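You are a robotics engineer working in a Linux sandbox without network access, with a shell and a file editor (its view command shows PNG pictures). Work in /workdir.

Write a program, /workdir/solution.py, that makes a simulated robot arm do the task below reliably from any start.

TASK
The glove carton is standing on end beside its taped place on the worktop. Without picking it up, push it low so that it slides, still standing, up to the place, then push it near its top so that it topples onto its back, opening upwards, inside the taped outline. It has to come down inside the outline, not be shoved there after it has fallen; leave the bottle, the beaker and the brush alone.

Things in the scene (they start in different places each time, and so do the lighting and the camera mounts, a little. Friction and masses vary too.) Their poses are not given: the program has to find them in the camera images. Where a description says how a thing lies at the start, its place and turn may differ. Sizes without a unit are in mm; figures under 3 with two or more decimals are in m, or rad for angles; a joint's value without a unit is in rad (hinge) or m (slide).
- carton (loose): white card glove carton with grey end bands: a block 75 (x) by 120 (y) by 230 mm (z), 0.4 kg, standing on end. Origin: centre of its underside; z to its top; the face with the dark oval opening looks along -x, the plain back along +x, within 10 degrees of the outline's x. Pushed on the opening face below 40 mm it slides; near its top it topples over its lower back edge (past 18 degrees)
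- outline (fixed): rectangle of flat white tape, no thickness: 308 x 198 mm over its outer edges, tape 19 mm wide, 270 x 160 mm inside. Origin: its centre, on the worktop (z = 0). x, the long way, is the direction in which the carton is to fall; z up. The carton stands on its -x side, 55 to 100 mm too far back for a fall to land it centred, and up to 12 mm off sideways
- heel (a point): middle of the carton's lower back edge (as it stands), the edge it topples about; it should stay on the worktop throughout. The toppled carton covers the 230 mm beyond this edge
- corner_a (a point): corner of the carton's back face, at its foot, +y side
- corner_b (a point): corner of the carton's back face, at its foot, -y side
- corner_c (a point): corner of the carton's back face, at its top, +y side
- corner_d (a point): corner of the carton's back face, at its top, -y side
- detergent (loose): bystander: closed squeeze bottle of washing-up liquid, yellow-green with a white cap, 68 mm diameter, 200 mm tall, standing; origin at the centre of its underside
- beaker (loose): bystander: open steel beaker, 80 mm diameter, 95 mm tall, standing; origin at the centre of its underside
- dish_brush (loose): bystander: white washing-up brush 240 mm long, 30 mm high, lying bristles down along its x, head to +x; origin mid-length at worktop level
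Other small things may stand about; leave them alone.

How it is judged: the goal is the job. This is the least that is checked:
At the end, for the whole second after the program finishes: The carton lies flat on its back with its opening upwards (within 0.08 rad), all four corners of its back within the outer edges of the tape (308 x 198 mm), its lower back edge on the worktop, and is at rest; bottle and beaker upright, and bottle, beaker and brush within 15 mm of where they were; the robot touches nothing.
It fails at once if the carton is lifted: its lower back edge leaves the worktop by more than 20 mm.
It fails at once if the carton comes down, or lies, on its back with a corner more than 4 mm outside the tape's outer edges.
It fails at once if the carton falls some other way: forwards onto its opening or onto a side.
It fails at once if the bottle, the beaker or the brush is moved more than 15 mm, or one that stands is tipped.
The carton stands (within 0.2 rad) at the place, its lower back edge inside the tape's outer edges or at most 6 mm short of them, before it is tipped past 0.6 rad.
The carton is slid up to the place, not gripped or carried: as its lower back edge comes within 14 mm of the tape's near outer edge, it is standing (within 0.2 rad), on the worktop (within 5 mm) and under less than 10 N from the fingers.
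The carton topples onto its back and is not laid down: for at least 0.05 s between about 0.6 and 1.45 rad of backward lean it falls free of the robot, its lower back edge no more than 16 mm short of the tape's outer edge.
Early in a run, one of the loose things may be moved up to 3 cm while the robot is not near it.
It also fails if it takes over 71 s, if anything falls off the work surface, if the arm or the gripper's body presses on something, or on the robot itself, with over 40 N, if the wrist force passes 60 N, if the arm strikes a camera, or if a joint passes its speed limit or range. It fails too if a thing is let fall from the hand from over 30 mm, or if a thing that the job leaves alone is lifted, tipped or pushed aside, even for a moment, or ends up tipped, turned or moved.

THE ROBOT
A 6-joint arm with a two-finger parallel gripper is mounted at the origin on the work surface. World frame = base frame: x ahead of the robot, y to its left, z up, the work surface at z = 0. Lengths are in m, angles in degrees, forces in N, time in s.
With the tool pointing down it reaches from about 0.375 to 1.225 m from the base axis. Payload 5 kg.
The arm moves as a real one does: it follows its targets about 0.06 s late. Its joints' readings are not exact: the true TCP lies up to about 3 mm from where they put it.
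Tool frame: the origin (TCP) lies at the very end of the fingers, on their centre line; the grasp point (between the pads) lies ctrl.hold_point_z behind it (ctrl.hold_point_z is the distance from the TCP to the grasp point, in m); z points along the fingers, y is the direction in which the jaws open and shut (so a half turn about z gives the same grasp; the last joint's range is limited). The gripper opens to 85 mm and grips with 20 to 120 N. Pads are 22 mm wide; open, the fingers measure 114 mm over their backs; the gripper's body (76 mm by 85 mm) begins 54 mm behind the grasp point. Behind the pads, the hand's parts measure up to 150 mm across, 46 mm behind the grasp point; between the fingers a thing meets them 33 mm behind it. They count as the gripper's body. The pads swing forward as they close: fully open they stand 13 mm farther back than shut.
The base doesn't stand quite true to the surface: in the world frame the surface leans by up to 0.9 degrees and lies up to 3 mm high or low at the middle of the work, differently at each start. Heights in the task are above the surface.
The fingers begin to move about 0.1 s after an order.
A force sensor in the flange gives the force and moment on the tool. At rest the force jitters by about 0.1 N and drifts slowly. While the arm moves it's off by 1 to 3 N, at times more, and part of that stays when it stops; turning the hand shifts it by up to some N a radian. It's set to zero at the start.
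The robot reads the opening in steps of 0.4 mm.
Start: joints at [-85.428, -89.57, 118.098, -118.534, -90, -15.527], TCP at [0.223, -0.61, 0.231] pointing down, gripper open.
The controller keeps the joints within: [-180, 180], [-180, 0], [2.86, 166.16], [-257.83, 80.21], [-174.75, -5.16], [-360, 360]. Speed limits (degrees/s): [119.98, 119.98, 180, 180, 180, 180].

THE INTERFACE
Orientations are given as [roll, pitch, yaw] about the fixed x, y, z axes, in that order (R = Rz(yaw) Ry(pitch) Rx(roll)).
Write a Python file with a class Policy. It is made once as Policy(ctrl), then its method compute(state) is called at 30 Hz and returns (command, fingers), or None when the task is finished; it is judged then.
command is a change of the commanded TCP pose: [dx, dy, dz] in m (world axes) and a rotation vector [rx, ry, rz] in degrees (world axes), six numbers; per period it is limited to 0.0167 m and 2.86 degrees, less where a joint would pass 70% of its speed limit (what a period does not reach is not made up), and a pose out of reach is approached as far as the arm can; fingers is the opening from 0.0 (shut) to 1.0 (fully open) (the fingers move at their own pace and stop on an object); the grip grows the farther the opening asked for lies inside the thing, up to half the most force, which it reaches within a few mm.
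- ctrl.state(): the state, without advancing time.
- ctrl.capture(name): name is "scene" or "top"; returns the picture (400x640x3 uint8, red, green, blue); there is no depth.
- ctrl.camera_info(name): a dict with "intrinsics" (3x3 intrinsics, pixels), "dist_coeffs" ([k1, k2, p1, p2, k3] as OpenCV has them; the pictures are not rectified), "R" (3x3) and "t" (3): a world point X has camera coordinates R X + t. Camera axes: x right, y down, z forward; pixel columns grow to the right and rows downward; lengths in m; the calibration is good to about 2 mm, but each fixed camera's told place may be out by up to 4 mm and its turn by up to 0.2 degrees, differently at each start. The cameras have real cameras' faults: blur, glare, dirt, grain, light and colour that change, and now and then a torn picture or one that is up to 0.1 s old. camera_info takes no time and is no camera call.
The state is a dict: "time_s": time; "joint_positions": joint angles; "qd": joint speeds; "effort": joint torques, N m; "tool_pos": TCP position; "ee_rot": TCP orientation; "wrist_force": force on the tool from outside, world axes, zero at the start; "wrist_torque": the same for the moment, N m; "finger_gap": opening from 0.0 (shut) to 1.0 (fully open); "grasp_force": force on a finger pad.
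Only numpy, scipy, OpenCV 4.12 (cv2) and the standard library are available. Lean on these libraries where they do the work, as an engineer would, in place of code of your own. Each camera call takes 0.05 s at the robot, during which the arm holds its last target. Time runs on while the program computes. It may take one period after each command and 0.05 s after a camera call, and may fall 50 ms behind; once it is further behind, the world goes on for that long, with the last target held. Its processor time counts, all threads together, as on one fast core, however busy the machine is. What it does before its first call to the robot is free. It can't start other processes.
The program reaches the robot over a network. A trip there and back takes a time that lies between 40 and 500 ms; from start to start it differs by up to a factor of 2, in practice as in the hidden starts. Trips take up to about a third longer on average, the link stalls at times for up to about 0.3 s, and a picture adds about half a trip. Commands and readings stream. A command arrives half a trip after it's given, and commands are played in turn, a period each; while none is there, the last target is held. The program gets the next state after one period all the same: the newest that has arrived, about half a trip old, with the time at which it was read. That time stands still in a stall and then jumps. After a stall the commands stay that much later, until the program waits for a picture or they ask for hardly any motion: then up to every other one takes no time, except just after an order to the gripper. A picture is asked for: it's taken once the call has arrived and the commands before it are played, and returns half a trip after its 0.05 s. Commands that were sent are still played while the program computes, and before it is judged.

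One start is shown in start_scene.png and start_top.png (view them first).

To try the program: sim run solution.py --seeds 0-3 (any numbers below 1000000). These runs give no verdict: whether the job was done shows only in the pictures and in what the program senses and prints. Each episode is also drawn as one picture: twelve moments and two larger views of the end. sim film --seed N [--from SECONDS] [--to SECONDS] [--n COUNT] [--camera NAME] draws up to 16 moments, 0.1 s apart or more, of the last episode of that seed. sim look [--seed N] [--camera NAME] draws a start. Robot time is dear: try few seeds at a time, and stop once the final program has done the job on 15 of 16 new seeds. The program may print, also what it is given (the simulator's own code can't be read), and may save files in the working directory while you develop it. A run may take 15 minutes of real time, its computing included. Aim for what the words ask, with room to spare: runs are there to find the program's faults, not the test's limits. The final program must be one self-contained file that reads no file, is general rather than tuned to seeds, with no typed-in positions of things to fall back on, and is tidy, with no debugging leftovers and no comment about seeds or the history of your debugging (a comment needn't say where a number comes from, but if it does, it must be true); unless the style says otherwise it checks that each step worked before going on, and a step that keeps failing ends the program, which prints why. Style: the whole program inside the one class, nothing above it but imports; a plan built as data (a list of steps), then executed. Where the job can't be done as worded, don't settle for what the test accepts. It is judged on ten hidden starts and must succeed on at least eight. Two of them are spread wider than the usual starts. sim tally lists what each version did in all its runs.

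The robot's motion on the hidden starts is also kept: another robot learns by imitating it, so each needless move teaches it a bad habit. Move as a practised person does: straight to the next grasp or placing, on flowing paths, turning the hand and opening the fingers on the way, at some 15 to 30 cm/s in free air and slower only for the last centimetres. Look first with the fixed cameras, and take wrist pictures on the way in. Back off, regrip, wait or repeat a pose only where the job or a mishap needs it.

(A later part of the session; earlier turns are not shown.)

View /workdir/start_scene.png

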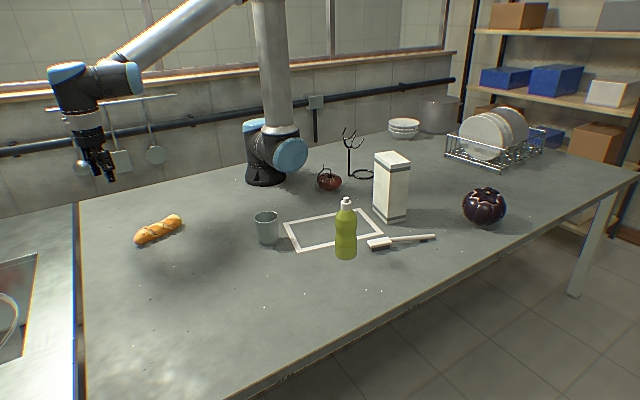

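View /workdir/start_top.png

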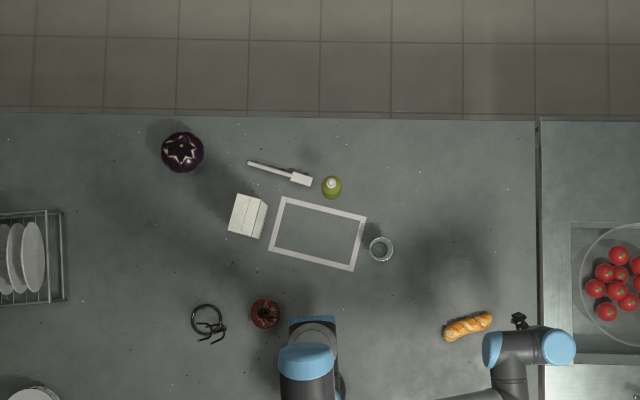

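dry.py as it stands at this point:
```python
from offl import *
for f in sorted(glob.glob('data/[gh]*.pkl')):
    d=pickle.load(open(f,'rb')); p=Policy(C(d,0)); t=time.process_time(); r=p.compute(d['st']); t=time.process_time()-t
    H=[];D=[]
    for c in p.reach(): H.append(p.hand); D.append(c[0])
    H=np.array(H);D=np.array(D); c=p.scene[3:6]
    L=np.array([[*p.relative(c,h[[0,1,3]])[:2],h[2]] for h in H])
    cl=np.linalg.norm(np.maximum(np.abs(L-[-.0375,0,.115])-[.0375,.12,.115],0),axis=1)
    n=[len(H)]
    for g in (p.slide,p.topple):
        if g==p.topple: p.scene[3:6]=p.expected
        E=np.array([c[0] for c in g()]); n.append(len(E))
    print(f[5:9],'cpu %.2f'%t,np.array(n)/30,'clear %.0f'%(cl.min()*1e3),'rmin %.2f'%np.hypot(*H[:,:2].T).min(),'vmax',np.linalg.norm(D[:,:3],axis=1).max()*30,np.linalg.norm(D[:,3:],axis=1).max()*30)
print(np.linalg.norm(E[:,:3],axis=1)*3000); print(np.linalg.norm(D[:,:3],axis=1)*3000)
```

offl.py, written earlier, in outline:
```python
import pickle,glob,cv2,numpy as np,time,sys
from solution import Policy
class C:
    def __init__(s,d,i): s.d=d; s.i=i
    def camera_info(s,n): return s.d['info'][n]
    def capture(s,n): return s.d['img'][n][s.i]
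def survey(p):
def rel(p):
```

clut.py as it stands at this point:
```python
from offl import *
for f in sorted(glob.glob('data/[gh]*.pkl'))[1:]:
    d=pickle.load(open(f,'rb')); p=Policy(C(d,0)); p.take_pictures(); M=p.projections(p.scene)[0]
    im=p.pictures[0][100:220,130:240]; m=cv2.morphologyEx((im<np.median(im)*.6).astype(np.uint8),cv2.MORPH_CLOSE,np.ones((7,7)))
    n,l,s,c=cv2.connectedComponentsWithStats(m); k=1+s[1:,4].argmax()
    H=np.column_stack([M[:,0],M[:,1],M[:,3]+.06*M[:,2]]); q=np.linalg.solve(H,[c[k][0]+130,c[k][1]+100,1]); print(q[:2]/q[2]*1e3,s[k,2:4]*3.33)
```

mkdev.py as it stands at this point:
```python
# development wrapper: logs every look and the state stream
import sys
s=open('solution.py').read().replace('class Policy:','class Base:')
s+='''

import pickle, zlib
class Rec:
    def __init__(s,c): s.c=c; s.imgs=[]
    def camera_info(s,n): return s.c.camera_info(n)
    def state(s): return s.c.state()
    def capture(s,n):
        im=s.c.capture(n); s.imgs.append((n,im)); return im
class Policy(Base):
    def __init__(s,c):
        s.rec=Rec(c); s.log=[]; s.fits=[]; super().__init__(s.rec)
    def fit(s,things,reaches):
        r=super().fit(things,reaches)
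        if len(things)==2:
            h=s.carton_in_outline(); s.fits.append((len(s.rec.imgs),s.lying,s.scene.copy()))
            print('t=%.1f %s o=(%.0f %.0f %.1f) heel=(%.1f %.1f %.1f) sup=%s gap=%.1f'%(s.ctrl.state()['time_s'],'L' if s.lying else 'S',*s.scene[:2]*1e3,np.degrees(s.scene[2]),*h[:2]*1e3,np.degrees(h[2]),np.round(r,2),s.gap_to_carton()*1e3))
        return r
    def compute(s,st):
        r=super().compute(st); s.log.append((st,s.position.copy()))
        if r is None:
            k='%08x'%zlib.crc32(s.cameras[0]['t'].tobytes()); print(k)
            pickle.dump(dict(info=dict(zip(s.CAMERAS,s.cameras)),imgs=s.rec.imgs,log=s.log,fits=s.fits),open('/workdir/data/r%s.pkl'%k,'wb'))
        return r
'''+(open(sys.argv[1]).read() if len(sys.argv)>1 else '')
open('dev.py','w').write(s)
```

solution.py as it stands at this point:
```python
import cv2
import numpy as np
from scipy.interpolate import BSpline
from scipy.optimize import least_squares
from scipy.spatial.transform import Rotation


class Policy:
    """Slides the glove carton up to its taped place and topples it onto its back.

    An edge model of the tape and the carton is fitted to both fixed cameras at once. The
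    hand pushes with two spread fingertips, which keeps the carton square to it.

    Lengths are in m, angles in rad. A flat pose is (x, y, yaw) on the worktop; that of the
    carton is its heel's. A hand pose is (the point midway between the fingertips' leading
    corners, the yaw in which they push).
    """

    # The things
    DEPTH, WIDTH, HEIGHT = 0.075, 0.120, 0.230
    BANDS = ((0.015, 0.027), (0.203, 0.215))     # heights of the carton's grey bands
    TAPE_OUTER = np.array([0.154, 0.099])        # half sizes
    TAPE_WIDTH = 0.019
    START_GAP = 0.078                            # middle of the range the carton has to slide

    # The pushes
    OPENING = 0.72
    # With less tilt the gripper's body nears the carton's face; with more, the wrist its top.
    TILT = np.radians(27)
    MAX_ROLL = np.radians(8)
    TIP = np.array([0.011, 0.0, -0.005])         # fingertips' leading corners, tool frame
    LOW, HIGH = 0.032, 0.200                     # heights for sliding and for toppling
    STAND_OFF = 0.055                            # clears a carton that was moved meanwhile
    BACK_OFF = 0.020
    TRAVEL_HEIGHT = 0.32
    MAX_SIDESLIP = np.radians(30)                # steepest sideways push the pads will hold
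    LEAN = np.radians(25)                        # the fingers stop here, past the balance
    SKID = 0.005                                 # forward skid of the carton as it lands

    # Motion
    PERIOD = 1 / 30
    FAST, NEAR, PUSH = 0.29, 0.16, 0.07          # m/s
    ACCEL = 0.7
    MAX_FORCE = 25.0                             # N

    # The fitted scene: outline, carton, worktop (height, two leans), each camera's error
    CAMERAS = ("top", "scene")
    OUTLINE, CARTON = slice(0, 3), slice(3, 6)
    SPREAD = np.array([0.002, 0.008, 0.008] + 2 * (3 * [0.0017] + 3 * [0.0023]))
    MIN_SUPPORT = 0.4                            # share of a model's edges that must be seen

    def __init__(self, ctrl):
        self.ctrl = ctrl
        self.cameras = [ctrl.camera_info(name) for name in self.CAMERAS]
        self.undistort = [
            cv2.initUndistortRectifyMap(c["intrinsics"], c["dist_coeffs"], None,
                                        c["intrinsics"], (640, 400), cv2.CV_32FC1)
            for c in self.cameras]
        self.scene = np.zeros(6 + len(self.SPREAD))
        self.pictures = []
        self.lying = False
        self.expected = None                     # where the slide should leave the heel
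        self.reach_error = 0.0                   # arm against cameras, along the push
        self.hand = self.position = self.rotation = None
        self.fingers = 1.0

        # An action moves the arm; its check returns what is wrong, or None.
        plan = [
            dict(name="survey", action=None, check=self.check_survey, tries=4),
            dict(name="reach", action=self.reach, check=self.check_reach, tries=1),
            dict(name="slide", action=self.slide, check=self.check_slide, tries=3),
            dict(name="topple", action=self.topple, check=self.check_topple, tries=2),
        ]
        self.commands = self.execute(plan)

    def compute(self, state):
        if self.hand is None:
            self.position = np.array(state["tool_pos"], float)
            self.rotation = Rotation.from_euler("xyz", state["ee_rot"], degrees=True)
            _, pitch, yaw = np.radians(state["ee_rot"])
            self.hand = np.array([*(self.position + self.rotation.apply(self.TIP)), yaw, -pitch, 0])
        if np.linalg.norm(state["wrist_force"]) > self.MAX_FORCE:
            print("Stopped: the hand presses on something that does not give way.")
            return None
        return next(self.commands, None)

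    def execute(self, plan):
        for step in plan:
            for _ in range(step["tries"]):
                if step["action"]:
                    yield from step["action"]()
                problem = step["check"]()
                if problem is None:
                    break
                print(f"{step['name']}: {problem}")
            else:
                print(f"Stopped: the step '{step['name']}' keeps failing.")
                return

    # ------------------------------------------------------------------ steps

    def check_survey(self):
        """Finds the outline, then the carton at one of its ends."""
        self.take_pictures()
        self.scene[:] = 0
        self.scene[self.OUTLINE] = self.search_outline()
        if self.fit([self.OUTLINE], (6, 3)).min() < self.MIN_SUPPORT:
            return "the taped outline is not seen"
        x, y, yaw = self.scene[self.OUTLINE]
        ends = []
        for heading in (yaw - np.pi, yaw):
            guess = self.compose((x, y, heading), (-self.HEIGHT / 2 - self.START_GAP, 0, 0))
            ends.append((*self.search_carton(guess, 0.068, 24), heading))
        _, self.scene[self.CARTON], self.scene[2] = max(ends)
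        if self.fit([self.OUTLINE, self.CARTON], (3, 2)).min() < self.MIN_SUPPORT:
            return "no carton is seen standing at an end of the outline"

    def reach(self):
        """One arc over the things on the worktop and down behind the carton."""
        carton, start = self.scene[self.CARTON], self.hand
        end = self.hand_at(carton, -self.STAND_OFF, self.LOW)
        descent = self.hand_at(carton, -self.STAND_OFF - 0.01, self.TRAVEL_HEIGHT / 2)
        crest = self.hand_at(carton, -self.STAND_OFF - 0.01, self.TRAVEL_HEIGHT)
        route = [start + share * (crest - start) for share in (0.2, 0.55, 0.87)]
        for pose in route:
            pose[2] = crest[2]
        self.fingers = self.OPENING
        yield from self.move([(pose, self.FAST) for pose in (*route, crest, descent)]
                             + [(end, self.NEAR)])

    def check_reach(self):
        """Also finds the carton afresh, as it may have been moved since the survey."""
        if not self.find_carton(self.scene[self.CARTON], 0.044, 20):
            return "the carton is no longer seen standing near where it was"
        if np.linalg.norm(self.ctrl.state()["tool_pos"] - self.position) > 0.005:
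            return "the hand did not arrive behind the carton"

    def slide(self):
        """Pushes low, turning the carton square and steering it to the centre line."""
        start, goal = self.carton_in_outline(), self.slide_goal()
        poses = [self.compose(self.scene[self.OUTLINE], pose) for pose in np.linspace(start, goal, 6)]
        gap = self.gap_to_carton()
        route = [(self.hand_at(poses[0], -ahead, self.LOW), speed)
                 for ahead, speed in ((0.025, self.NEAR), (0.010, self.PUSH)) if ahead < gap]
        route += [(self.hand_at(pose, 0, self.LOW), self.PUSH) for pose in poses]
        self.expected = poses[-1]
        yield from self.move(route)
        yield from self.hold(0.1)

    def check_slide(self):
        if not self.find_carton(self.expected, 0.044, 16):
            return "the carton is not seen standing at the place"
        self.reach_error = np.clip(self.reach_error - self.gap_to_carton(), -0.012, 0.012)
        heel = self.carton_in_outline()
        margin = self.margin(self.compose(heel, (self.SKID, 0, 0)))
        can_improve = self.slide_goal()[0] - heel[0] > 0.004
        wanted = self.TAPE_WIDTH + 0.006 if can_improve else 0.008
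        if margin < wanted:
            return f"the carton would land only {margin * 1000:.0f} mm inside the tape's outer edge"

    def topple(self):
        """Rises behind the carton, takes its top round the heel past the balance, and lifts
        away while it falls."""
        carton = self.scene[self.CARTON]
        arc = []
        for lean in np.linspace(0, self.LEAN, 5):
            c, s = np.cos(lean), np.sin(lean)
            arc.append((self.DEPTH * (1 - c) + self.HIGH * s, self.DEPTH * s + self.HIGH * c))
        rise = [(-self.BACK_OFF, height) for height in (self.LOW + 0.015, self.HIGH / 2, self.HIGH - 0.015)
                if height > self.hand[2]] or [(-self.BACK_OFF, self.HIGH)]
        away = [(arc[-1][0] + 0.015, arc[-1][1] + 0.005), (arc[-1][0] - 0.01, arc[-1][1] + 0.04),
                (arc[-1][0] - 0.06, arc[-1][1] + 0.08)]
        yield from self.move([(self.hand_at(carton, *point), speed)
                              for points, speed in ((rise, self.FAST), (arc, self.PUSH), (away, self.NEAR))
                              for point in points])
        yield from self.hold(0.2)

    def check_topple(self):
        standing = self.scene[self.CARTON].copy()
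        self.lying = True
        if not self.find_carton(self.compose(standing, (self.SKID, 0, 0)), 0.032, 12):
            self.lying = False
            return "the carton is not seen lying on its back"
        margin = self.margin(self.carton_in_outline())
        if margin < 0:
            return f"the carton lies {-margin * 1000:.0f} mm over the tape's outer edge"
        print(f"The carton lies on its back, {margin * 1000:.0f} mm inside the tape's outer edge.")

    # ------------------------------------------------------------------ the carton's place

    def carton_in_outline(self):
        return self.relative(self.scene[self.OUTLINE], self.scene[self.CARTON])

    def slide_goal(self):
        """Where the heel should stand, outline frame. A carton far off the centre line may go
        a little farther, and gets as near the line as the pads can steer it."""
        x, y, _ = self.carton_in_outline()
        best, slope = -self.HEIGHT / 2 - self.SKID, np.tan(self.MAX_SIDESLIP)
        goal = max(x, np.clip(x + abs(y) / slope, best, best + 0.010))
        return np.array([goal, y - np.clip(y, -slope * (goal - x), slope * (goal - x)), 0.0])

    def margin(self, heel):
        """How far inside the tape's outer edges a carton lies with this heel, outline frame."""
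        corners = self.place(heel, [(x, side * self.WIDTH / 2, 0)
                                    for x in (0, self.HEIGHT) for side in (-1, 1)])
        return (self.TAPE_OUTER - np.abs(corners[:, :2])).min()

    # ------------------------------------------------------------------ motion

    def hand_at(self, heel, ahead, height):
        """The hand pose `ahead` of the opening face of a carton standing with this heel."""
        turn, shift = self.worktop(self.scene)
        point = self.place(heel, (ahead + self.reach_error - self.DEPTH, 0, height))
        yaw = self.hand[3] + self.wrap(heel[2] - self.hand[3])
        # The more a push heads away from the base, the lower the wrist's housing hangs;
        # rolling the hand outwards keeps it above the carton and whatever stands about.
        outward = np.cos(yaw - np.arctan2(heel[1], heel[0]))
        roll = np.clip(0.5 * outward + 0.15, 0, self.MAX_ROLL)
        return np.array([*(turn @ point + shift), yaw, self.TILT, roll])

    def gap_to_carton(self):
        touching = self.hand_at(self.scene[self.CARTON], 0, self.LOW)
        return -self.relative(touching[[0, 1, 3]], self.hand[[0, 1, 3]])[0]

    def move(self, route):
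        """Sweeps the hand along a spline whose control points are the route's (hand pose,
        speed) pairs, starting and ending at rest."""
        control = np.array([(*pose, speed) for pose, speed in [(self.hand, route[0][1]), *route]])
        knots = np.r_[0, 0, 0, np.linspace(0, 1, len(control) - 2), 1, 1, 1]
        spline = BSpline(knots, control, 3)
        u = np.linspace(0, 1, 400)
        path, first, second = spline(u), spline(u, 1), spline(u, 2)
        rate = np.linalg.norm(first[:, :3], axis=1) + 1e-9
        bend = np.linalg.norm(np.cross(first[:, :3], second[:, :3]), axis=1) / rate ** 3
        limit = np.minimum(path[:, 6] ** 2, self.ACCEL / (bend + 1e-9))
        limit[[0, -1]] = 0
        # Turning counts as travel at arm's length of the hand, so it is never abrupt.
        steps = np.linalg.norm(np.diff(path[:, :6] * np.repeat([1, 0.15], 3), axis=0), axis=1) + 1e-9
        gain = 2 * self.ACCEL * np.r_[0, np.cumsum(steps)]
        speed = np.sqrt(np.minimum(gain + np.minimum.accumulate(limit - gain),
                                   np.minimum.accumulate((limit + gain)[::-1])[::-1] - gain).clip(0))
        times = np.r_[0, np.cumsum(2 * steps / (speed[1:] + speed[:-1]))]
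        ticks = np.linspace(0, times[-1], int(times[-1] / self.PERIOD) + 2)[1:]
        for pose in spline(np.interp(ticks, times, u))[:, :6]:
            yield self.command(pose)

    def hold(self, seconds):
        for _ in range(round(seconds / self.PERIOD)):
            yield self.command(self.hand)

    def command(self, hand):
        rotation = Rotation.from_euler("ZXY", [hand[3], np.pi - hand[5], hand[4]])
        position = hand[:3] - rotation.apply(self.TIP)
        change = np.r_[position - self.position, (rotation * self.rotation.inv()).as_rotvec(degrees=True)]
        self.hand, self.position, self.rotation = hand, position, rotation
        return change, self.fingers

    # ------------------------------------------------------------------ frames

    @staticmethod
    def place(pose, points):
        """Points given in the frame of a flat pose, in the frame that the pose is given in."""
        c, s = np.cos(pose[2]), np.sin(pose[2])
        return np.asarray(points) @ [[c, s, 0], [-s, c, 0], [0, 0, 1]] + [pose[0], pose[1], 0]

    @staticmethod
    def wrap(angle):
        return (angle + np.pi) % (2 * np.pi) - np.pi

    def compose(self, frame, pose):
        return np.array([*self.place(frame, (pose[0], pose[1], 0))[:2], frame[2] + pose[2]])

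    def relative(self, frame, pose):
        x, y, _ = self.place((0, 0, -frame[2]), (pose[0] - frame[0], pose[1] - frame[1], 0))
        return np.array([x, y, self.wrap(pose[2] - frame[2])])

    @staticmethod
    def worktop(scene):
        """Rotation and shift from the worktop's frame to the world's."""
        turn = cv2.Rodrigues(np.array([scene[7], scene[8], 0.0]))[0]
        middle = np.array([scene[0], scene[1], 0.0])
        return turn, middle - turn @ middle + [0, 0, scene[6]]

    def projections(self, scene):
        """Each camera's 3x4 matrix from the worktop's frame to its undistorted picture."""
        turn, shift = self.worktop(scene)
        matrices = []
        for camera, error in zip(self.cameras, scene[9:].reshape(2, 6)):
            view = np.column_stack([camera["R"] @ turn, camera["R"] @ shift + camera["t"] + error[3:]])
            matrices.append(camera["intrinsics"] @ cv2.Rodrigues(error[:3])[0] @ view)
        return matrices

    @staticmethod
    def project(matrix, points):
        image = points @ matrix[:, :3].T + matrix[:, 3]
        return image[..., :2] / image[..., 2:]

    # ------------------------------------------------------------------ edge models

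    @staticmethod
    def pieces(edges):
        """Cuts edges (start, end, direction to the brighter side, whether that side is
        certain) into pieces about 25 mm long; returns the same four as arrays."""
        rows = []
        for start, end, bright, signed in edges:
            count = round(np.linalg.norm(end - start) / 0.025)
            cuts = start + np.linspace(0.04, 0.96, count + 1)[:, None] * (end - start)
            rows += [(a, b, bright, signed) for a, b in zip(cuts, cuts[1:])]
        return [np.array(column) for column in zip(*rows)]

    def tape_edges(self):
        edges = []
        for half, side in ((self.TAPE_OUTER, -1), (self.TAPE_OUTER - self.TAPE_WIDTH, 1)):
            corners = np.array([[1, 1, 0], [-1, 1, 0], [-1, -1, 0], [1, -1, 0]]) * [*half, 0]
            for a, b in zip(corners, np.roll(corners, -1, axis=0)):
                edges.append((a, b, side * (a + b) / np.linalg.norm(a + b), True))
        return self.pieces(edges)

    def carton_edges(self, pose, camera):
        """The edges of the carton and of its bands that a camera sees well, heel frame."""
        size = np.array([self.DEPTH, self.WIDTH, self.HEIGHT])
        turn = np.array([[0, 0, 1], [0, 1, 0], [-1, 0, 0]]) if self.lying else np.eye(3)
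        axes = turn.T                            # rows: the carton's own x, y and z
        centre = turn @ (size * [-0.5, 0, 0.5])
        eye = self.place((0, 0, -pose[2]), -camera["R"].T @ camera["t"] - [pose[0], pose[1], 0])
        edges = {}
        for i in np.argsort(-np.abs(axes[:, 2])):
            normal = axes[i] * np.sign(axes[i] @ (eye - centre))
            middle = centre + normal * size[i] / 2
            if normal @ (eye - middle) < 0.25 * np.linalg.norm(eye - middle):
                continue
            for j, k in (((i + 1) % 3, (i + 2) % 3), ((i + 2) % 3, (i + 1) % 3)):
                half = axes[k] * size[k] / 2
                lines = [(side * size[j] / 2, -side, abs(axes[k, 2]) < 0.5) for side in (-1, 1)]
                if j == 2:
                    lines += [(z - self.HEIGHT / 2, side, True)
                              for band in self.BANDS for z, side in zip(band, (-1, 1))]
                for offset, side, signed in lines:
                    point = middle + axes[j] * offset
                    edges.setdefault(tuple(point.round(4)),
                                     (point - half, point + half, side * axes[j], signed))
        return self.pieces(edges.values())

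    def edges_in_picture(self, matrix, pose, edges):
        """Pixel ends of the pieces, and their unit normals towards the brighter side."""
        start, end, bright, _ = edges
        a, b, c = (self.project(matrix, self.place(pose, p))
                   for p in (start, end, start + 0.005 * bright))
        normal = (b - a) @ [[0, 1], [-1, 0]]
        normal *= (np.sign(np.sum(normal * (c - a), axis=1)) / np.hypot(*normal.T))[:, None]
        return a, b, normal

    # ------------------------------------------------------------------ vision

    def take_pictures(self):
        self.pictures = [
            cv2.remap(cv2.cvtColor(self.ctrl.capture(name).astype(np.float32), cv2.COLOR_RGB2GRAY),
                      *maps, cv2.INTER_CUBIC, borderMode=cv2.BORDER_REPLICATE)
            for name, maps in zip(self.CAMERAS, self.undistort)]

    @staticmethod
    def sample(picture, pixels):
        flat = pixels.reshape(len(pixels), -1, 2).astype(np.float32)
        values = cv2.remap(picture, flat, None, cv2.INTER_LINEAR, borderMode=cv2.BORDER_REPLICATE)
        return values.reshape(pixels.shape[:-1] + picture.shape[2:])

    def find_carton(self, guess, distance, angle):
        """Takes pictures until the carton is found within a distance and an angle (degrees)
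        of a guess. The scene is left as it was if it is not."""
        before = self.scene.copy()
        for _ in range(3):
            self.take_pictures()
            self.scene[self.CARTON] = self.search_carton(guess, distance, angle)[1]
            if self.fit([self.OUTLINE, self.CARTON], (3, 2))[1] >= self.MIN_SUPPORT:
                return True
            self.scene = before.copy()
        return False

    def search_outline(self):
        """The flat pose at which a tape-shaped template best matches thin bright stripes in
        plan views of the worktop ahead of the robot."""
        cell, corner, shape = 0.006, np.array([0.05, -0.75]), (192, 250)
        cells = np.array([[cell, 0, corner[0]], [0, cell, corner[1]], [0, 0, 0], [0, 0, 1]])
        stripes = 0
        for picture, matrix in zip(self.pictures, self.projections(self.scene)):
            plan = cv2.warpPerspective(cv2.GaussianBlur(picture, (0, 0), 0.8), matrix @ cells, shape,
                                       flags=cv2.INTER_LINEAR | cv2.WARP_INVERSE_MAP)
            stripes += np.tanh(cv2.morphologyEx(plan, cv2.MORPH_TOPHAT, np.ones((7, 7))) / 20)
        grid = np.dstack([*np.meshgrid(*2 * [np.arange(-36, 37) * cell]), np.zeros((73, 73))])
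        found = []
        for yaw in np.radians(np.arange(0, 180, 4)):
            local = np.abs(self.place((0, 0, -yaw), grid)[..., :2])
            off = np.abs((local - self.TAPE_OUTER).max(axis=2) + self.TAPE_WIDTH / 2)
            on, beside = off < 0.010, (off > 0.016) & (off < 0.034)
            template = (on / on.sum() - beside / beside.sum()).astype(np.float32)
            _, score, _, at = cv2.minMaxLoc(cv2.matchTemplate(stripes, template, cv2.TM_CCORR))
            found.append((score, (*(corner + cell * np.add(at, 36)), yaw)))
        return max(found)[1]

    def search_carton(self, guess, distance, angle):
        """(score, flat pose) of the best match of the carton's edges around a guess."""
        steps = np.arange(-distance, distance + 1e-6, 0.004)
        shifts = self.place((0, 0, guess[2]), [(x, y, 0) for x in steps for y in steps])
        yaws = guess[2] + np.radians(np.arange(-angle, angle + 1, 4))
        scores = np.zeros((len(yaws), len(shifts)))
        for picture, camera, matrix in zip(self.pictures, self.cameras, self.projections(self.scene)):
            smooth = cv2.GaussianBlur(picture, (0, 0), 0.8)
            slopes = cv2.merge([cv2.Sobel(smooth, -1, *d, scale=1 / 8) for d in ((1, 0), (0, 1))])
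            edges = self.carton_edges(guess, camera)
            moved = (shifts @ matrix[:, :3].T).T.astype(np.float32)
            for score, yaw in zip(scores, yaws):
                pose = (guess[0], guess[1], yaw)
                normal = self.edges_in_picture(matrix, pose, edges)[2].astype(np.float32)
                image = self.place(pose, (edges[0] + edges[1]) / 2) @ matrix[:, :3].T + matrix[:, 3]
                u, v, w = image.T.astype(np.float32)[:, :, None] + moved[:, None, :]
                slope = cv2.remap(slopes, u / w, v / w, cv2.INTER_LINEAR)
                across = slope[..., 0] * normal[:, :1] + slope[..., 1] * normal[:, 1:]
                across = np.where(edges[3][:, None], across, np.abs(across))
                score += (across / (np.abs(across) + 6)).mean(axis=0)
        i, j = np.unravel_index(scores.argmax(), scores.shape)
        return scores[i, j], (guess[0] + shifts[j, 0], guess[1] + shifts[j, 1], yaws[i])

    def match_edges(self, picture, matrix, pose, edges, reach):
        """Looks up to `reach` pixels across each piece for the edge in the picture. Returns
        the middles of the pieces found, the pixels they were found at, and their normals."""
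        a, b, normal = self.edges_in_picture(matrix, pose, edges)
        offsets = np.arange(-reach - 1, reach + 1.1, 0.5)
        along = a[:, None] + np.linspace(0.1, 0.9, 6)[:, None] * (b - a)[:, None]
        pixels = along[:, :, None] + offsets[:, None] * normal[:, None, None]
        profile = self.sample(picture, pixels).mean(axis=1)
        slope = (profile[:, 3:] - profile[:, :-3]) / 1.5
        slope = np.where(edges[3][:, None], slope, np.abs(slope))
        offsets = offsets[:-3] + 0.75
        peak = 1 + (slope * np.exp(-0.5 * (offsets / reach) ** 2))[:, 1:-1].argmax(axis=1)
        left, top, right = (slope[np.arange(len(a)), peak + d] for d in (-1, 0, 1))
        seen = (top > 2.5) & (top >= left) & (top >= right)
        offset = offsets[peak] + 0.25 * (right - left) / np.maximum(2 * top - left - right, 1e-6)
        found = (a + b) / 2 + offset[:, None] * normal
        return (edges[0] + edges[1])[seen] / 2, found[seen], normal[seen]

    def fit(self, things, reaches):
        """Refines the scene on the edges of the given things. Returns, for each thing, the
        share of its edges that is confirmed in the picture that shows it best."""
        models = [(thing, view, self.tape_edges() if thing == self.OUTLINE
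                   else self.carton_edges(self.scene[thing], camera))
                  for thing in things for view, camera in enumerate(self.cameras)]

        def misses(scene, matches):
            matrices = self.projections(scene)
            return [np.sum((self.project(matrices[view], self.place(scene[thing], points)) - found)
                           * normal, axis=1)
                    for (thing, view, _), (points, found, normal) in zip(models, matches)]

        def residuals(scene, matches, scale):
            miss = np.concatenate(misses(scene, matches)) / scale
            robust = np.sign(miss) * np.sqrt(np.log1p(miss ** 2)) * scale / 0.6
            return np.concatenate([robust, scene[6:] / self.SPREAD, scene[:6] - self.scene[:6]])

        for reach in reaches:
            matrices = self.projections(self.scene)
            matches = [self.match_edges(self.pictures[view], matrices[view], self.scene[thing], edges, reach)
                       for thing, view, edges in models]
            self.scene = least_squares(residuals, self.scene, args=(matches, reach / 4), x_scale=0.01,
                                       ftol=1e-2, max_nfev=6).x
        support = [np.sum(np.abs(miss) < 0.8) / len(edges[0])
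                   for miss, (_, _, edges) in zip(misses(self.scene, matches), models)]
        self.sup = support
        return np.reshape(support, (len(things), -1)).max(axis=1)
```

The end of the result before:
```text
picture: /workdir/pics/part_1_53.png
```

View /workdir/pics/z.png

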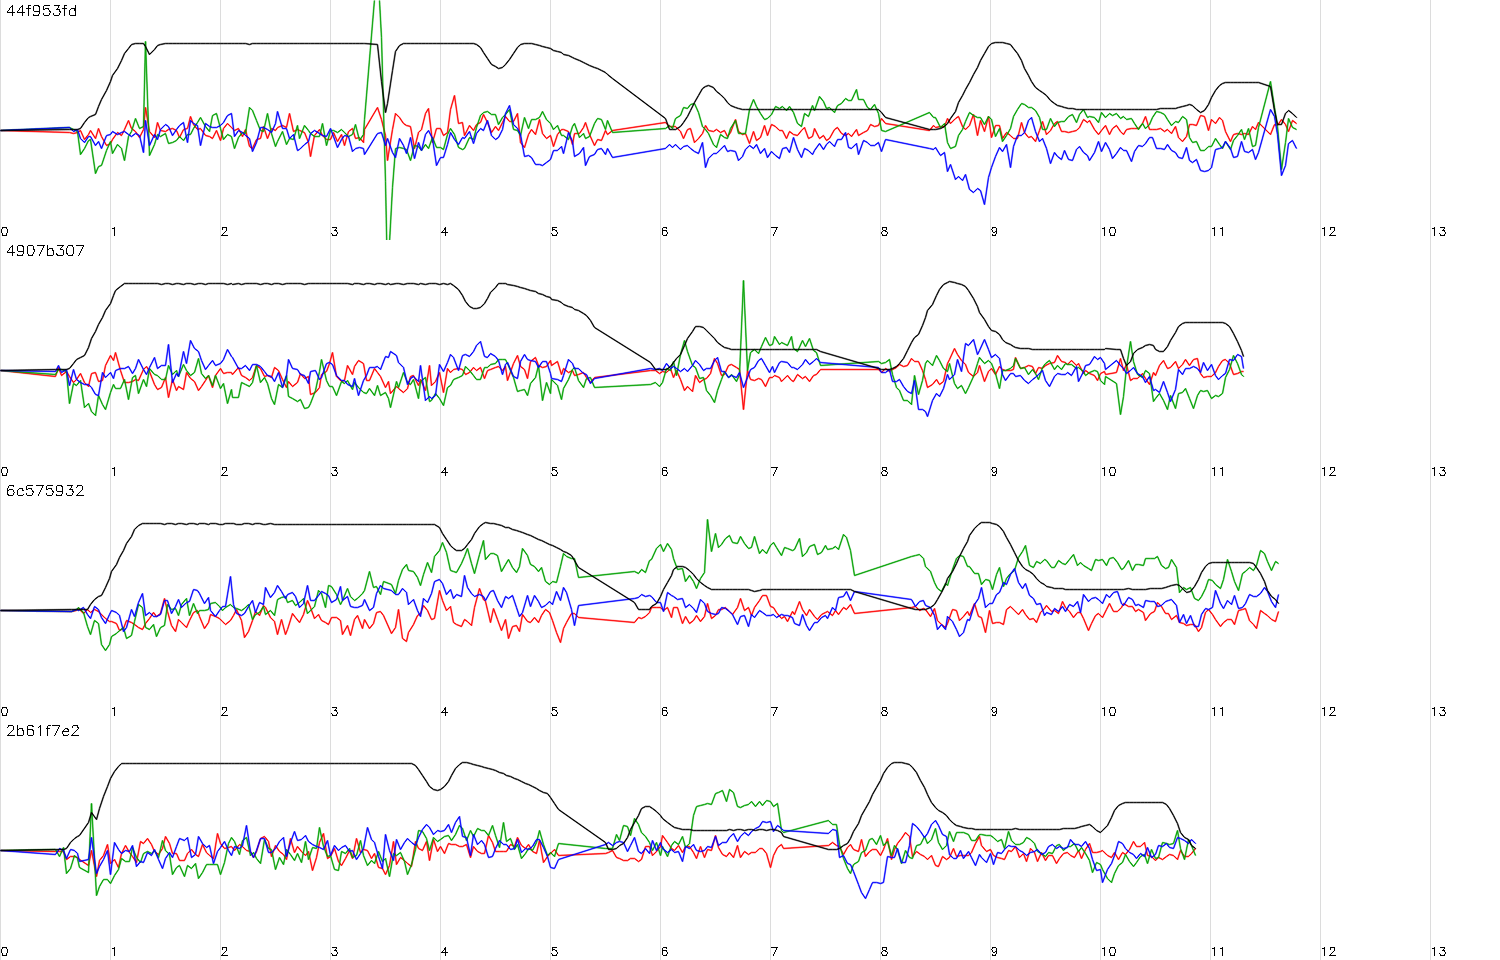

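```bash
cd /workdir; python3 - <<'E'
s=open('solution.py').read()
def rep(a,b):
    global s
    assert s.count(a)==1,a
    s=s.replace(a,b)
rep('''            self.position = np.array(state["tool_pos"], float)
            self.rotation = Rotation.from_euler("xyz", state["ee_rot"], degrees=True)
            _, pitch, yaw = np.radians(state["ee_rot"])
            self.hand = np.array([*(self.position + self.rotation.apply(self.TIP)), yaw, -pitch, 0])
''','''            self.start_from(state)
''')
rep('''    def hand_at(self''','''    def start_from(self, state):
        """Takes the pose of the arm at rest as the commanded one."""
        self.position = np.array(state["tool_pos"], float)
        self.rotation = Rotation.from_euler("xyz", state["ee_rot"], degrees=True)
        yaw, flip, tilt = self.rotation.as_euler("ZYX")
        self.hand = np.array([*(self.position + self.rotation.apply(self.TIP)),
                              yaw, tilt, self.wrap(np.pi - flip)])

    def hand_at(self''')
rep('''        yaw, flip, tilt = self.rotation.as_euler("ZYX")
        self.hand = np.array([*(self.position + self.rotation.apply(self.TIP)),
                              yaw, tilt, self.wrap(np.pi - flip)])
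''','''        yaw, roll, tilt = (self.rotation * self.DOWN.inv()).as_euler("ZXY") * [1, -1, -1]
        self.hand = np.array([*(self.position + self.rotation.apply(self.TIP)), yaw, tilt, roll])
''')
rep('''Rotation.from_euler("ZXY", [hand[3], np.pi - hand[5], hand[4]])''','''Rotation.from_euler("ZXY", [hand[3], -hand[5], -hand[4]]) * self.DOWN''')
rep('''    PERIOD = 1 / 30
''','''    PERIOD = 1 / 30
    DOWN = Rotation.from_euler("x", np.pi)
''')
rep('''        if np.linalg.norm(self.ctrl.state()["tool_pos"] - self.position) > 0.005:
            return "the hand did not arrive behind the carton"
''','''        state = self.ctrl.state()
        miss = np.linalg.norm(state["tool_pos"] - self.position)
        if miss > 0.004:
            self.start_from(state)
        if miss > 0.030 or self.gap_to_carton() < 0.005:
            return "the hand did not arrive behind the carton"
''')
rep('''            pose[2] = crest[2]
''','''            pose[:2] *= max(1, self.TRAVEL_RADIUS / np.hypot(*pose[:2]))
            pose[2] = crest[2]
''')
rep('''    TRAVEL_HEIGHT = 0.32
''','''    TRAVEL_HEIGHT, TRAVEL_RADIUS = 0.32, 0.46    # above the things, wide of the base
''')
a=s.index('        """Where the heel should stand'); b=s.index('    def margin(')
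s=s[:a]+'''        """Where the heel should stand, outline frame. A carton with too little way left to
        steer it straight goes a little farther, sharing the loss between length and width."""
        x, y, yaw = self.carton_in_outline()
        best, slope = -self.HEIGHT / 2 - self.SKID, np.tan(self.MAX_SIDESLIP)
        lacking = max(abs(y) / slope, abs(yaw) * self.TURN_RADIUS) - (best - x)
        goal = max(x, best + max(lacking, 0) * slope / (1 + slope))
        sideways = slope * (goal - x)
        return np.array([goal, y - np.clip(y, -sideways, sideways), 0.0])

'''+s[b:]
rep('''    LEAN =''','''    TURN_RADIUS = 0.2                            # tightest turn the two fingers will steer
    LEAN =''')
rep("MAX_FORCE = 25.0","MAX_FORCE = 30.0")
rep("SKID = 0.005","SKID = 0.004")
rep("np.array([0.011, 0.0, -0.005])","np.array([0.009, 0.0, -0.006])")
rep("        self.sup = support\n","")
rep('''A hand pose is (the point midway between the fingertips' leading
    corners, the yaw in which they push).''','''A hand pose is (x, y, z, yaw, tilt, roll): the point midway between
    the fingertips' leading corners, the heading of the push, the fingers' forward tilt from
    the vertical, and their roll about the heading.''')
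open('solution.py','w').write(s)
E
cat > side.txt <<'E'

class Policy(Policy):
    def slide(s):
        o=s.scene[:3].copy(); h=s.carton_in_outline(); sign=-1 if h[1]>0 else 1
        s.scene[:3]=s.compose(o,(0,sign*.03,0)); g=super().slide(); first=next(g)
        print('start',(s.carton_in_outline()*[1e3,1e3,57.3]).round(1)); s.scene[:3]=o
        print('expect',(s.relative(o,s.expected)*[1e3,1e3,57.3]).round(1))
        yield first; yield from g
    def check_slide(s):
        s.find_carton(s.expected,.044,16); s.commands=iter([])
    def topple(s): yield s.command(s.hand)
E
python3 mkdev.py side.txt; OMP_NUM_THREADS=1 python3 dry.py | head -16; sim run dev.py --seeds 3,12,9
```

```text
g00. cpu 0.28 [5.17 1.9  3.37] clear 55 rmin 0.43 vmax 0.2891537711744951 7.495303100492429
g01. cpu 0.26 [4.6  1.77 3.37] clear 55 rmin 0.51 vmax 0.2880129589419673 16.06195955590377
g02. cpu 0.28 [4.83 2.07 3.37] clear 55 rmin 0.42 vmax 0.2889166932581652 10.69099121055891
g03. cpu 0.25 [4.77 1.63 3.37] clear 55 rmin 0.49 vmax 0.2873546445634056 12.740783080816861
h0df cpu 0.25 [4.67 1.83 3.37] clear 55 rmin 0.45 vmax 0.28812335564765773 11.6570369872096
h16a cpu 0.25 [4.67 1.77 3.37] clear 55 rmin 0.45 vmax 0.28778882591970445 15.175724385354588
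h23b cpu 0.25 [4.93 2.1  3.37] clear 55 rmin 0.43 vmax 0.2878625039578502 12.966121788787532
h24b cpu 0.28 [4.63 1.73 3.37] clear 55 rmin 0.43 vmax 0.2886874965830891 8.975569175419515
h2b6 cpu 0.28 [4.6  1.7  3.37] clear 55 rmin 0.45 vmax 0.2885862426844741 8.975132004663399
h556 cpu 0.28 [4.8  1.57 3.37] clear 55 rmin 0.42 vmax 0.2879418067725163 8.912499574280815
h5ab cpu 0.35 [4.73 1.5  3.37] clear 55 rmin 0.45 vmax 0.28910905451721625 11.759732215239262
h6c5 cpu 0.27 [4.63 2.07 3.37] clear 55 rmin 0.47 vmax 0.2878970092164114 15.868998411282503
h7e3 cpu 0.26 [4.7  1.93 3.37] clear 55 rmin 0.50 vmax 0.28777768155108063 14.412324982185563
hae7 cpu 0.26 [4.87 1.77 3.37] clear 55 rmin 0.45 vmax 0.288210732212922 13.988958407920345
hbc0 cpu 0.27 [4.43 1.93 3.37] clear 55 rmin 0.43 vmax 0.2878356237239405 12.192157238183876
he85 cpu 0.27 [5.13 2.13 3.37] clear 55 rmin 0.46 vmax 0.2884750880677036 12.520599822137575
seed 3: ran (9.93 s, 0.23 s of it while the program computed)
  peaks (forces smoothed over 0.04 s; joint_speed as a share of its limit): {'wrist_N': 2.51, 'joint_speed': 0.42}
  printed:
    t=0.6 S o=(450 -27 -87.2) heel=(-210.3 -6.1 -6.2) sup=[1. 1.] gap=-887.2
    t=5.9 S o=(450 -27 -87.2) heel=(-210.2 -6.0 -6.1) sup=[1.   0.93] gap=55.1
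    start [-210.2  -36.    -6.1]
    expect [-119.   30.    0.]
    t=8.5 S o=(450 -27 -87.2) heel=(-118.5 28.6 0.6) sup=[0.88 0.92] gap=0.5
    7373f43d
seed 12: ran (9.4 s, 0.13 s of it while the program computed)
  peaks (forces smoothed over 0.04 s; joint_speed as a share of its limit): {'wrist_N': 2.05, 'joint_speed': 0.35}
  printed:
    t=0.5 S o=(601 -140 -101.1) heel=(-200.1 -11.0 -6.8) sup=[1. 1.] gap=-844.1
    t=5.6 S o=(601 -140 -101.1) heel=(-200.1 -10.8 -6.8) sup=[1.  0.9] gap=55.0
    start [-200.1  -40.8   -6.8]
    expect [-119.   30.    0.]
    t=8.0 S o=(602 -140 -101.2) heel=(-120.1 28.4 0.8) sup=[0.84 0.88] gap=-1.1
    7e3d1c9a
seed 9: ran (9.12 s, 0.17 s of it while the program computed)
  peaks (forces smoothed over 0.04 s; joint_speed as a share of its limit): {'wrist_N': 2.42, 'joint_speed': 0.39}
  printed:
    t=0.5 S o=(615 -99 -80.5) heel=(-183.4 15.7 7.8) sup=[0.96 0.94] gap=-635.0
    t=5.5 S o=(615 -99 -80.5) heel=(-183.2 15.7 7.2) sup=[1.   0.92] gap=54.8
    start [-183.2   45.7    7.2]
    expect [-113.6  -24.6    0. ]
    t=7.7 S o=(616 -99 -80.5) heel=(-115.9 -21.5 0.5) sup=[0.86 0.96] gap=-1.7
    2b61f7e2
seed 3 drawn, picture: /workdir/pics/film_24_3.png
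seed 9 drawn, picture: /workdir/pics/film_24_9.png
seed 12 drawn, picture: /workdir/pics/film_24_12.png
3 run
```

```bash
cd /workdir; python3 - <<'E'
s=open('solution.py').read()
def rep(a,b):
    global s
    assert s.count(a)==1,a
    s=s.replace(a,b)
rep('''        # An action moves the arm; its check returns what is wrong, or None.
''','''        # An action moves the arm. Its check returns None if it worked, returns what is wrong
        # if another try may mend it, and raises RuntimeError if none can.
''')
rep('''        if np.linalg.norm(state["wrist_force"]) > self.MAX_FORCE:
            print("Stopped: the hand presses on something that does not give way.")
            return None
        return next(self.commands, None)
''','''        try:
            if np.linalg.norm(state["wrist_force"]) > self.MAX_FORCE:
                raise RuntimeError("the hand presses on something that does not give way")
            return next(self.commands, None)
        except RuntimeError as reason:
            print(f"Stopped: {reason}.")
            return None
''')
rep('''                print(f"Stopped: the step '{step['name']}' keeps failing.")
                return
''','''                raise RuntimeError(f"the step '{step['name']}' keeps failing")
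''')
rep('''return "the carton is no longer seen standing near where it was"''','''raise RuntimeError("the carton is no longer seen standing near where it was")''')
rep('''return "the hand did not arrive behind the carton"''','''raise RuntimeError("the hand did not arrive behind the carton")''')
a=s.index('    def check_slide'); b=s.index('    def topple(')
s=s[:a]+'''    def check_slide(self):
        if not self.find_carton(self.expected, 0.044, 16):
            raise RuntimeError("the carton is not seen standing after the slide")
        self.reach_error = np.clip(self.reach_error - self.gap_to_carton(), -0.012, 0.012)
        margin = self.landing_margin()
        problem = f"the carton would land {margin * 1000:.0f} mm inside the tape's outer edge"
        if margin < self.TAPE_WIDTH + 0.005 and self.slide_goal()[0] > self.carton_in_outline()[0] + 0.004:
            return problem
        if margin < self.MIN_MARGIN:
            raise RuntimeError(problem + ", and pushing on would not mend it")

'''+s[b:]
rep('''        rise = [(-self.BACK_OFF, height) for height in (self.LOW + 0.015, self.HIGH / 2, self.HIGH - 0.015)
                if height > self.hand[2]] or [(-self.BACK_OFF, self.HIGH)]
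''','''        if self.hand[2] < self.HIGH:
            lead_in = [(-self.BACK_OFF, z) for z in (self.LOW + 0.015, self.HIGH / 2, self.HIGH - 0.015)]
        else:                                    # a second try starts above the carton
            lead_in = [(-2 * self.BACK_OFF, z) for z in (self.hand[2], self.HIGH - 0.015)]
''')
rep("((rise, self.FAST), (arc, self.PUSH), (away, self.NEAR))","((lead_in, self.FAST), (arc, self.PUSH), (away, self.NEAR))")
a=s.index('    def check_topple'); b=s.index("    # ------------------------------------------------------------------ the carton's place")
s=s[:a]+'''    def check_topple(self):
        standing = self.scene[self.CARTON].copy()
        self.lying = True
        if not self.find_carton(self.compose(standing, (self.SKID, 0, 0)), 0.032, 12):
            self.lying = False
            if self.find_carton(standing, 0.044, 16) and self.landing_margin() >= self.MIN_MARGIN:
                return "the carton is still standing"
            raise RuntimeError("the carton is seen neither on its back nor standing at its place")
        margin = self.margin(self.carton_in_outline())
        if margin < 0:
            raise RuntimeError(f"the carton came down {-margin * 1000:.0f} mm over the tape's outer edge")
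        print(f"The carton lies on its back, {margin * 1000:.0f} mm inside the tape's outer edge.")

'''+s[b:]
rep('''    def margin(self''','''    def landing_margin(self):
        return self.margin(self.compose(self.carton_in_outline(), (self.SKID, 0, 0)))

    def margin(self''')
rep('''
    # Motion
''','''    MIN_MARGIN = 0.008                           # to the tape's outer edge, or it is not tipped

    # Motion
''')
open('solution.py','w').write(s)
E
cat > neg.py <<'E'
from offl import *
rng=np.random.default_rng(0)
for f in sorted(glob.glob('data/r*.pkl')):
    r=pickle.load(open(f,'rb')); out=[]
    for n,lying,sc in r['fits'][1:]:
        ims=dict(r['imgs'][n-2:n]); row=[]
        for mode in ('true','wrong','empty','notop','noscene'):
            I={k:[v] for k,v in ims.items()}
            if mode=='notop': I['top']=[np.full_like(ims['top'],250)]
            if mode=='noscene': I['scene']=[np.full_like(ims['top'],250)]
            p=Policy(C(dict(info=r['info'],img=I),0)); p.scene=sc.copy(); p.lying=lying^(mode=='wrong'); p.take_pictures()
            g=p.compose(sc[3:6],(0,-.2,0) if mode=='empty' else (.02,-.02,.1))
            p.scene[3:6]=p.search_carton(g,.044,16)[1]; s=p.fit([p.OUTLINE,p.CARTON],(3,2))[1]
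            h=p.carton_in_outline()-p.relative(sc[:3],sc[3:6])
            row.append('%.2f'%s+('' if mode in('wrong','empty') else '(%.0f,%.1f)'%(np.hypot(*h[:2])*1e3,np.degrees(h[2]))))
        out.append('SL'[lying]+' '+' '.join(row))
    print(f[6:10],' | '.join(out))
E
OMP_NUM_THREADS=1 python3 neg.py
```

```text
2b61 S 0.89(0,0.1) 0.46 0.19 0.90(0,0.2) 0.81(4,1.2) | S 0.96(1,0.2) 0.44 0.38 0.94(1,0.5) 0.50(2,-3.0)
44f9 S 0.94(0,0.0) 0.23 0.46 0.94(0,-0.0) 0.94(2,0.1) | S 0.93(0,0.0) 0.39 0.38 0.96(5,-0.5) 0.69(19,-0.0) | L 0.98(0,-0.0) 0.62 0.35 0.88(1,0.3) 0.98(0,-0.0)
4907 S 0.94(0,-0.0) 0.38 0.25 0.93(1,-0.1) 0.94(2,0.4) | S 0.94(0,-0.0) 0.29 0.50 0.95(1,-0.2) 0.81(2,0.6) | L 0.92(0,0.0) 0.56 0.25 0.84(3,-0.6) 0.96(1,0.1)
6c57 S 0.84(0,-0.2) 0.23 0.37 0.84(0,-0.4) 0.75(17,-2.6) | S 0.90(0,0.2) 0.33 0.35 0.90(0,0.2) 0.25(15,2.8) | L 0.77(0,0.1) 0.27 0.24 0.77(0,0.2) 0.48(5,1.6)
7373 S 0.94(0,-0.0) 0.42 0.69 0.95(1,-0.0) 0.44(16,17.9) | S 0.93(0,0.0) 0.52 0.50 0.93(1,0.1) 0.81(2,-0.1)
7e3d S 0.84(1,0.6) 0.21 0.50 0.88(1,0.1) 0.62(18,-0.8) | S 0.88(0,-0.0) 0.31 0.50 0.90(1,-0.0) 0.56(5,1.3)
ba22 S 1.00(0,-0.0) 0.31 0.44 0.82(1,0.3) 1.00(1,-0.2) | S 0.88(0,-0.0) 0.31 0.56 0.86(1,0.1) 0.88(3,0.1) | L 0.96(0,0.0) 0.44 0.12 0.81(1,0.0) 0.90(0,-0.1)
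```

```bash
cd /workdir; python3 - <<'E'
s=open('solution.py').read()
open('sol_t.py','w').write(s.replace("        return np.reshape(support","        self.sup=support; self.n=[len(m[2][0]) for m in models]\n        return np.reshape(support"))
m=open('neg.py').read().replace("rng=","from sol_t import Policy\nrng=").replace("p.scene[3:6]=p.search_carton(g,.044,16)[1];","sco,p.scene[3:6]=p.search_carton(g,.044,16);")
a=m.index("            row.append"); b=m.index("        out.append")
m=m[:a]+"            row.append('%s %.2f %.2f/%.2f'%(mode,sco,*p.sup[2:]))\n"+m[b:].replace("' | '.join","'\\n     '.join").replace("' '.join(row)","'  '.join(row)+str(p.n[2:])")
open('neg2.py','w').write(m)
E
OMP_NUM_THREADS=1 python3 neg2.py
```

```text
2b61 S true 1.26 0.88/0.89  wrong 0.33 0.46/0.06  empty 0.51 0.19/0.16  notop 0.64 0.00/0.90  noscene 0.61 0.81/0.00[16, 83]
     S true 1.34 0.62/0.96  wrong 0.33 0.44/0.11  empty 0.41 0.38/0.23  notop 0.69 0.00/0.94  noscene 0.66 0.50/0.00[16, 83]
44f9 S true 1.37 0.94/0.92  wrong 0.35 0.23/0.17  empty 0.35 0.12/0.46  notop 0.72 0.00/0.94  noscene 0.65 0.94/0.00[16, 83]
     S true 1.25 0.88/0.93  wrong 0.41 0.33/0.39  empty 0.43 0.38/0.34  notop 0.73 0.00/0.96  noscene 0.54 0.69/0.00[16, 83]
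     L true 1.45 0.98/0.87  wrong 0.60 0.62/0.24  empty 0.25 0.06/0.35  notop 0.70 0.00/0.88  noscene 0.75 0.98/0.00[48, 83]
4907 S true 1.41 0.94/0.93  wrong 0.37 0.38/0.13  empty 0.50 0.12/0.25  notop 0.69 0.00/0.93  noscene 0.72 0.94/0.00[16, 83]
     S true 1.32 0.81/0.94  wrong 0.44 0.29/0.27  empty 0.49 0.50/0.22  notop 0.70 0.00/0.95  noscene 0.63 0.81/0.00[16, 83]
     L true 1.34 0.92/0.84  wrong 0.58 0.56/0.17  empty 0.26 0.12/0.25  notop 0.61 0.00/0.84  noscene 0.74 0.96/0.00[48, 83]
6c57 S true 0.97 0.38/0.84  wrong 0.27 0.17/0.23  empty 0.37 0.00/0.37  notop 0.65 0.00/0.84  noscene 0.46 0.75/0.00[16, 49]
     S true 0.88 0.38/0.90  wrong 0.20 0.00/0.33  empty 0.32 0.25/0.35  notop 0.67 0.00/0.90  noscene 0.24 0.25/0.00[16, 83]
     L true 0.85 0.52/0.77  wrong 0.40 0.25/0.27  empty 0.24 0.00/0.24  notop 0.63 0.00/0.77  noscene 0.25 0.48/0.00[48, 75]
7373 S true 1.11 0.69/0.94  wrong 0.25 0.42/0.06  empty 0.56 0.69/0.10  notop 0.73 0.00/0.95  noscene 0.54 0.44/0.00[16, 83]
     S true 1.29 0.81/0.93  wrong 0.52 0.52/0.22  empty 0.47 0.50/0.24  notop 0.71 0.00/0.93  noscene 0.59 0.81/0.00[16, 83]
7e3d S true 1.03 0.69/0.84  wrong 0.22 0.21/0.17  empty 0.52 0.50/0.16  notop 0.65 0.00/0.88  noscene 0.61 0.62/0.00[16, 83]
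     S true 1.16 0.44/0.88  wrong 0.38 0.31/0.20  empty 0.41 0.50/0.12  notop 0.68 0.00/0.90  noscene 0.53 0.56/0.00[16, 83]
ba22 S true 1.04 1.00/0.80  wrong 0.27 0.31/0.08  empty 0.55 0.44/0.12  notop 0.40 0.00/0.82  noscene 0.67 1.00/0.00[16, 49]
     S true 1.19 0.88/0.83  wrong 0.22 0.31/0.08  empty 0.41 0.56/0.13  notop 0.46 0.00/0.86  noscene 0.73 0.88/0.00[16, 83]
     L true 1.22 0.96/0.71  wrong 0.67 0.44/0.16  empty 0.21 0.12/0.05  notop 0.56 0.00/0.81  noscene 0.70 0.90/0.00[48, 75]
```

```bash
cd /workdir; python3 - <<'E'
s=open('solution.py').read()
def rep(a,b):
    global s
    assert s.count(a)==1,a
    s=s.replace(a,b)
rep('''Returns, for each thing, the
        share of its edges that is confirmed in the picture that shows it best."""''','''Returns, for each thing,
        whether the pictures confirm it: both together, or one of them plainly."""''')
a=s.index("        support = [np.sum")
s=s[:a]+'''        hits = np.reshape([np.sum(np.abs(miss) < 0.8) for miss in misses(self.scene, matches)], (-1, 2))
        total = np.reshape([len(edges[0]) for _, _, edges in models], (-1, 2))
        return (hits.sum(axis=1) >= 0.5 * total.sum(axis=1)) | (hits >= 0.75 * total).any(axis=1)
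'''
rep("    MIN_SUPPORT = 0.4                            # share of a model's edges that must be seen\n","")
rep("if self.fit([self.OUTLINE], (6, 3)).min() < self.MIN_SUPPORT:","if not self.fit([self.OUTLINE], (6, 3)).all():")
rep("if self.fit([self.OUTLINE, self.CARTON], (3, 2)).min() < self.MIN_SUPPORT:","if not self.fit([self.OUTLINE, self.CARTON], (3, 2)).all():")
rep("(3, 2))[1] >= self.MIN_SUPPORT:","(3, 2))[1]:")
open('solution.py','w').write(s)
E
sed -i 's/np.round(r,2)/r.astype(int)/' mkdev.py
cat > surv.py <<'E'
from offl import *
rng=np.random.default_rng(1)
for f in sorted(glob.glob('data/[gh]*.pkl')):
    d=pickle.load(open(f,'rb')); row=[]
    for mode in ('ok','notop','brightscene','noise','blur'):
        I={k:[v[1]] for k,v in d['img'].items()}
        if mode=='notop': I['top']=[np.full_like(I['top'][0],250)]
        if mode=='brightscene': I['scene']=[np.clip(I['scene'][0]*(235/np.median(I['scene'][0][180:280,250:450])),0,255).astype(np.uint8)]
        if mode=='noise': I={k:[np.clip(v[0]*.6+rng.normal(0,10,v[0].shape),0,255).astype(np.uint8)] for k,v in I.items()}
        if mode=='blur': I={k:[cv2.GaussianBlur(v[0],(0,0),1.3)] for k,v in I.items()}
        p=Policy(C(dict(info=d['info'],img=I),0)); r=p.check_survey()
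        if mode=='ok': ref=p.scene.copy(); h0=p.carton_in_outline()
        h=p.carton_in_outline()-h0
        row.append(mode+(' FAIL '+r[:10] if r else ' abs%.0f rel%.0f %.1f'%(np.hypot(*(p.scene[3:5]-ref[3:5]))*1e3,np.hypot(*h[:2])*1e3,np.degrees(h[2]))))
    print(f[5:9],' | '.join(row))
E
OMP_NUM_THREADS=1 python3 surv.py
cat > retry.txt <<'E'

class Policy(Policy):
    ns=nt=0
    def slide(s):
        s.ns+=1
        if s.ns==1: s.SKID=.03
        g=super().slide(); first=next(g); s.SKID=Base.SKID
        yield first; yield from g
    def topple(s):
        s.nt+=1; s.LEAN=np.radians(7) if s.nt==1 else Base.LEAN
        yield from super().topple()
E
python3 mkdev.py retry.txt; sim run dev.py --seeds 60
```

```text
g00. ok abs0 rel0 0.0 | notop FAIL the taped  | brightscene abs9 rel1 0.0 | noise abs0 rel0 -0.2 | blur abs1 rel1 -0.2
g01. ok abs0 rel0 0.0 | notop abs2 rel1 -0.2 | brightscene abs0 rel0 0.1 | noise abs0 rel0 -0.3 | blur abs1 rel0 0.1
g02. ok abs0 rel0 0.0 | notop abs1 rel2 -0.1 | brightscene abs1 rel0 -0.1 | noise abs0 rel0 -0.0 | blur abs2 rel0 0.0
g03. ok abs0 rel0 0.0 | notop abs1 rel1 0.0 | brightscene abs1 rel0 0.2 | noise abs0 rel0 -0.0 | blur abs1 rel0 0.1
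h0df ok abs0 rel0 0.0 | notop abs2 rel0 0.1 | brightscene abs0 rel0 -0.0 | noise abs1 rel0 -0.2 | blur abs1 rel0 -0.2
h16a ok abs0 rel0 0.0 | notop abs1 rel1 -0.3 | brightscene abs2 rel1 -0.1 | noise abs1 rel1 0.1 | blur abs1 rel1 -0.0
h23b ok abs0 rel0 0.0 | notop abs1 rel1 -0.2 | brightscene abs0 rel0 -0.1 | noise abs0 rel0 0.2 | blur abs1 rel0 -0.0
h24b ok abs0 rel0 0.0 | notop abs3 rel0 0.6 | brightscene abs1 rel1 -0.5 | noise abs0 rel0 -0.5 | blur abs2 rel0 0.1
h2b6 ok abs0 rel0 0.0 | notop abs2 rel1 0.2 | brightscene abs1 rel1 0.2 | noise abs5 rel3 0.2 | blur abs3 rel2 0.0
h556 ok abs0 rel0 0.0 | notop abs2 rel1 0.1 | brightscene abs1 rel1 0.1 | noise abs1 rel0 -0.1 | blur abs1 rel1 -0.2
h5ab ok abs0 rel0 0.0 | notop abs2 rel1 0.2 | brightscene abs2 rel1 0.0 | noise abs0 rel0 0.1 | blur abs2 rel0 -0.1
h6c5 ok abs0 rel0 0.0 | notop abs1 rel1 0.2 | brightscene abs0 rel0 -0.4 | noise abs0 rel2 0.4 | blur abs1 rel1 0.5
h7e3 ok abs0 rel0 0.0 | notop abs2 rel1 0.0 | brightscene abs0 rel1 0.2 | noise abs0 rel0 0.2 | blur abs1 rel0 0.1
hae7 ok abs0 rel0 0.0 | notop abs1 rel0 -0.0 | brightscene abs2 rel1 0.5 | noise abs0 rel0 0.0 | blur abs2 rel0 0.4
hbc0 ok abs0 rel0 0.0 | notop abs5 rel1 0.2 | brightscene abs1 rel1 -0.5 | noise abs0 rel0 0.1 | blur abs2 rel1 -0.0
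he85 ok abs0 rel0 0.0 | notop abs3 rel1 0.3 | brightscene abs0 rel0 -0.1 | noise abs0 rel0 -0.2 | blur abs2 rel1 0.1
seed 60: ran (17.75 s, 0.11 s of it while the program computed)
  peaks (forces smoothed over 0.04 s; joint_speed as a share of its limit): {'wrist_N': 2.67, 'joint_speed': 0.41}
  printed:
    t=0.5 S o=(531 -28 -73.1) heel=(-176.3 7.3 9.1) sup=[1 1] gap=-646.0
    t=5.6 S o=(531 -28 -73.1) heel=(-176.3 7.2 8.9) sup=[1 1] gap=55.5
    t=7.3 S o=(531 -28 -73.1) heel=(-142.0 1.6 0.7) sup=[1 1] gap=2.8
    slide: the carton would land 15 mm inside the tape's outer edge
    t=8.4 S o=(530 -28 -73.1) heel=(-119.5 1.5 0.6) sup=[1 1] gap=-1.0
    t=11.4 L o=(532 -30 -73.0) heel=(-80.8 30.2 0.7) sup=[1 0] gap=76.7
    t=11.8 L o=(534 -29 -73.1) heel=(-81.6 29.7 0.5) sup=[1 0] gap=76.5
    t=12.2 L o=(534 -29 -73.1) heel=(-82.1 29.1 0.8) sup=[1 0] gap=76.1
    t=12.7 S o=(531 -28 -73.1) heel=(-119.0 1.4 1.0) sup=[1 1] gap=36.4
    topple: the carton is still standing
    t=16.4 L o=(533 -28 -73.1) heel=(-114.1 0.6 1.2) sup=[1 1] gap=-25.0
    The carton lies on its back, 34 mm inside the tape's outer edge.
    b9fb0d9c
seed 60 drawn, picture: /workdir/pics/film_25_60.png
1 run
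```

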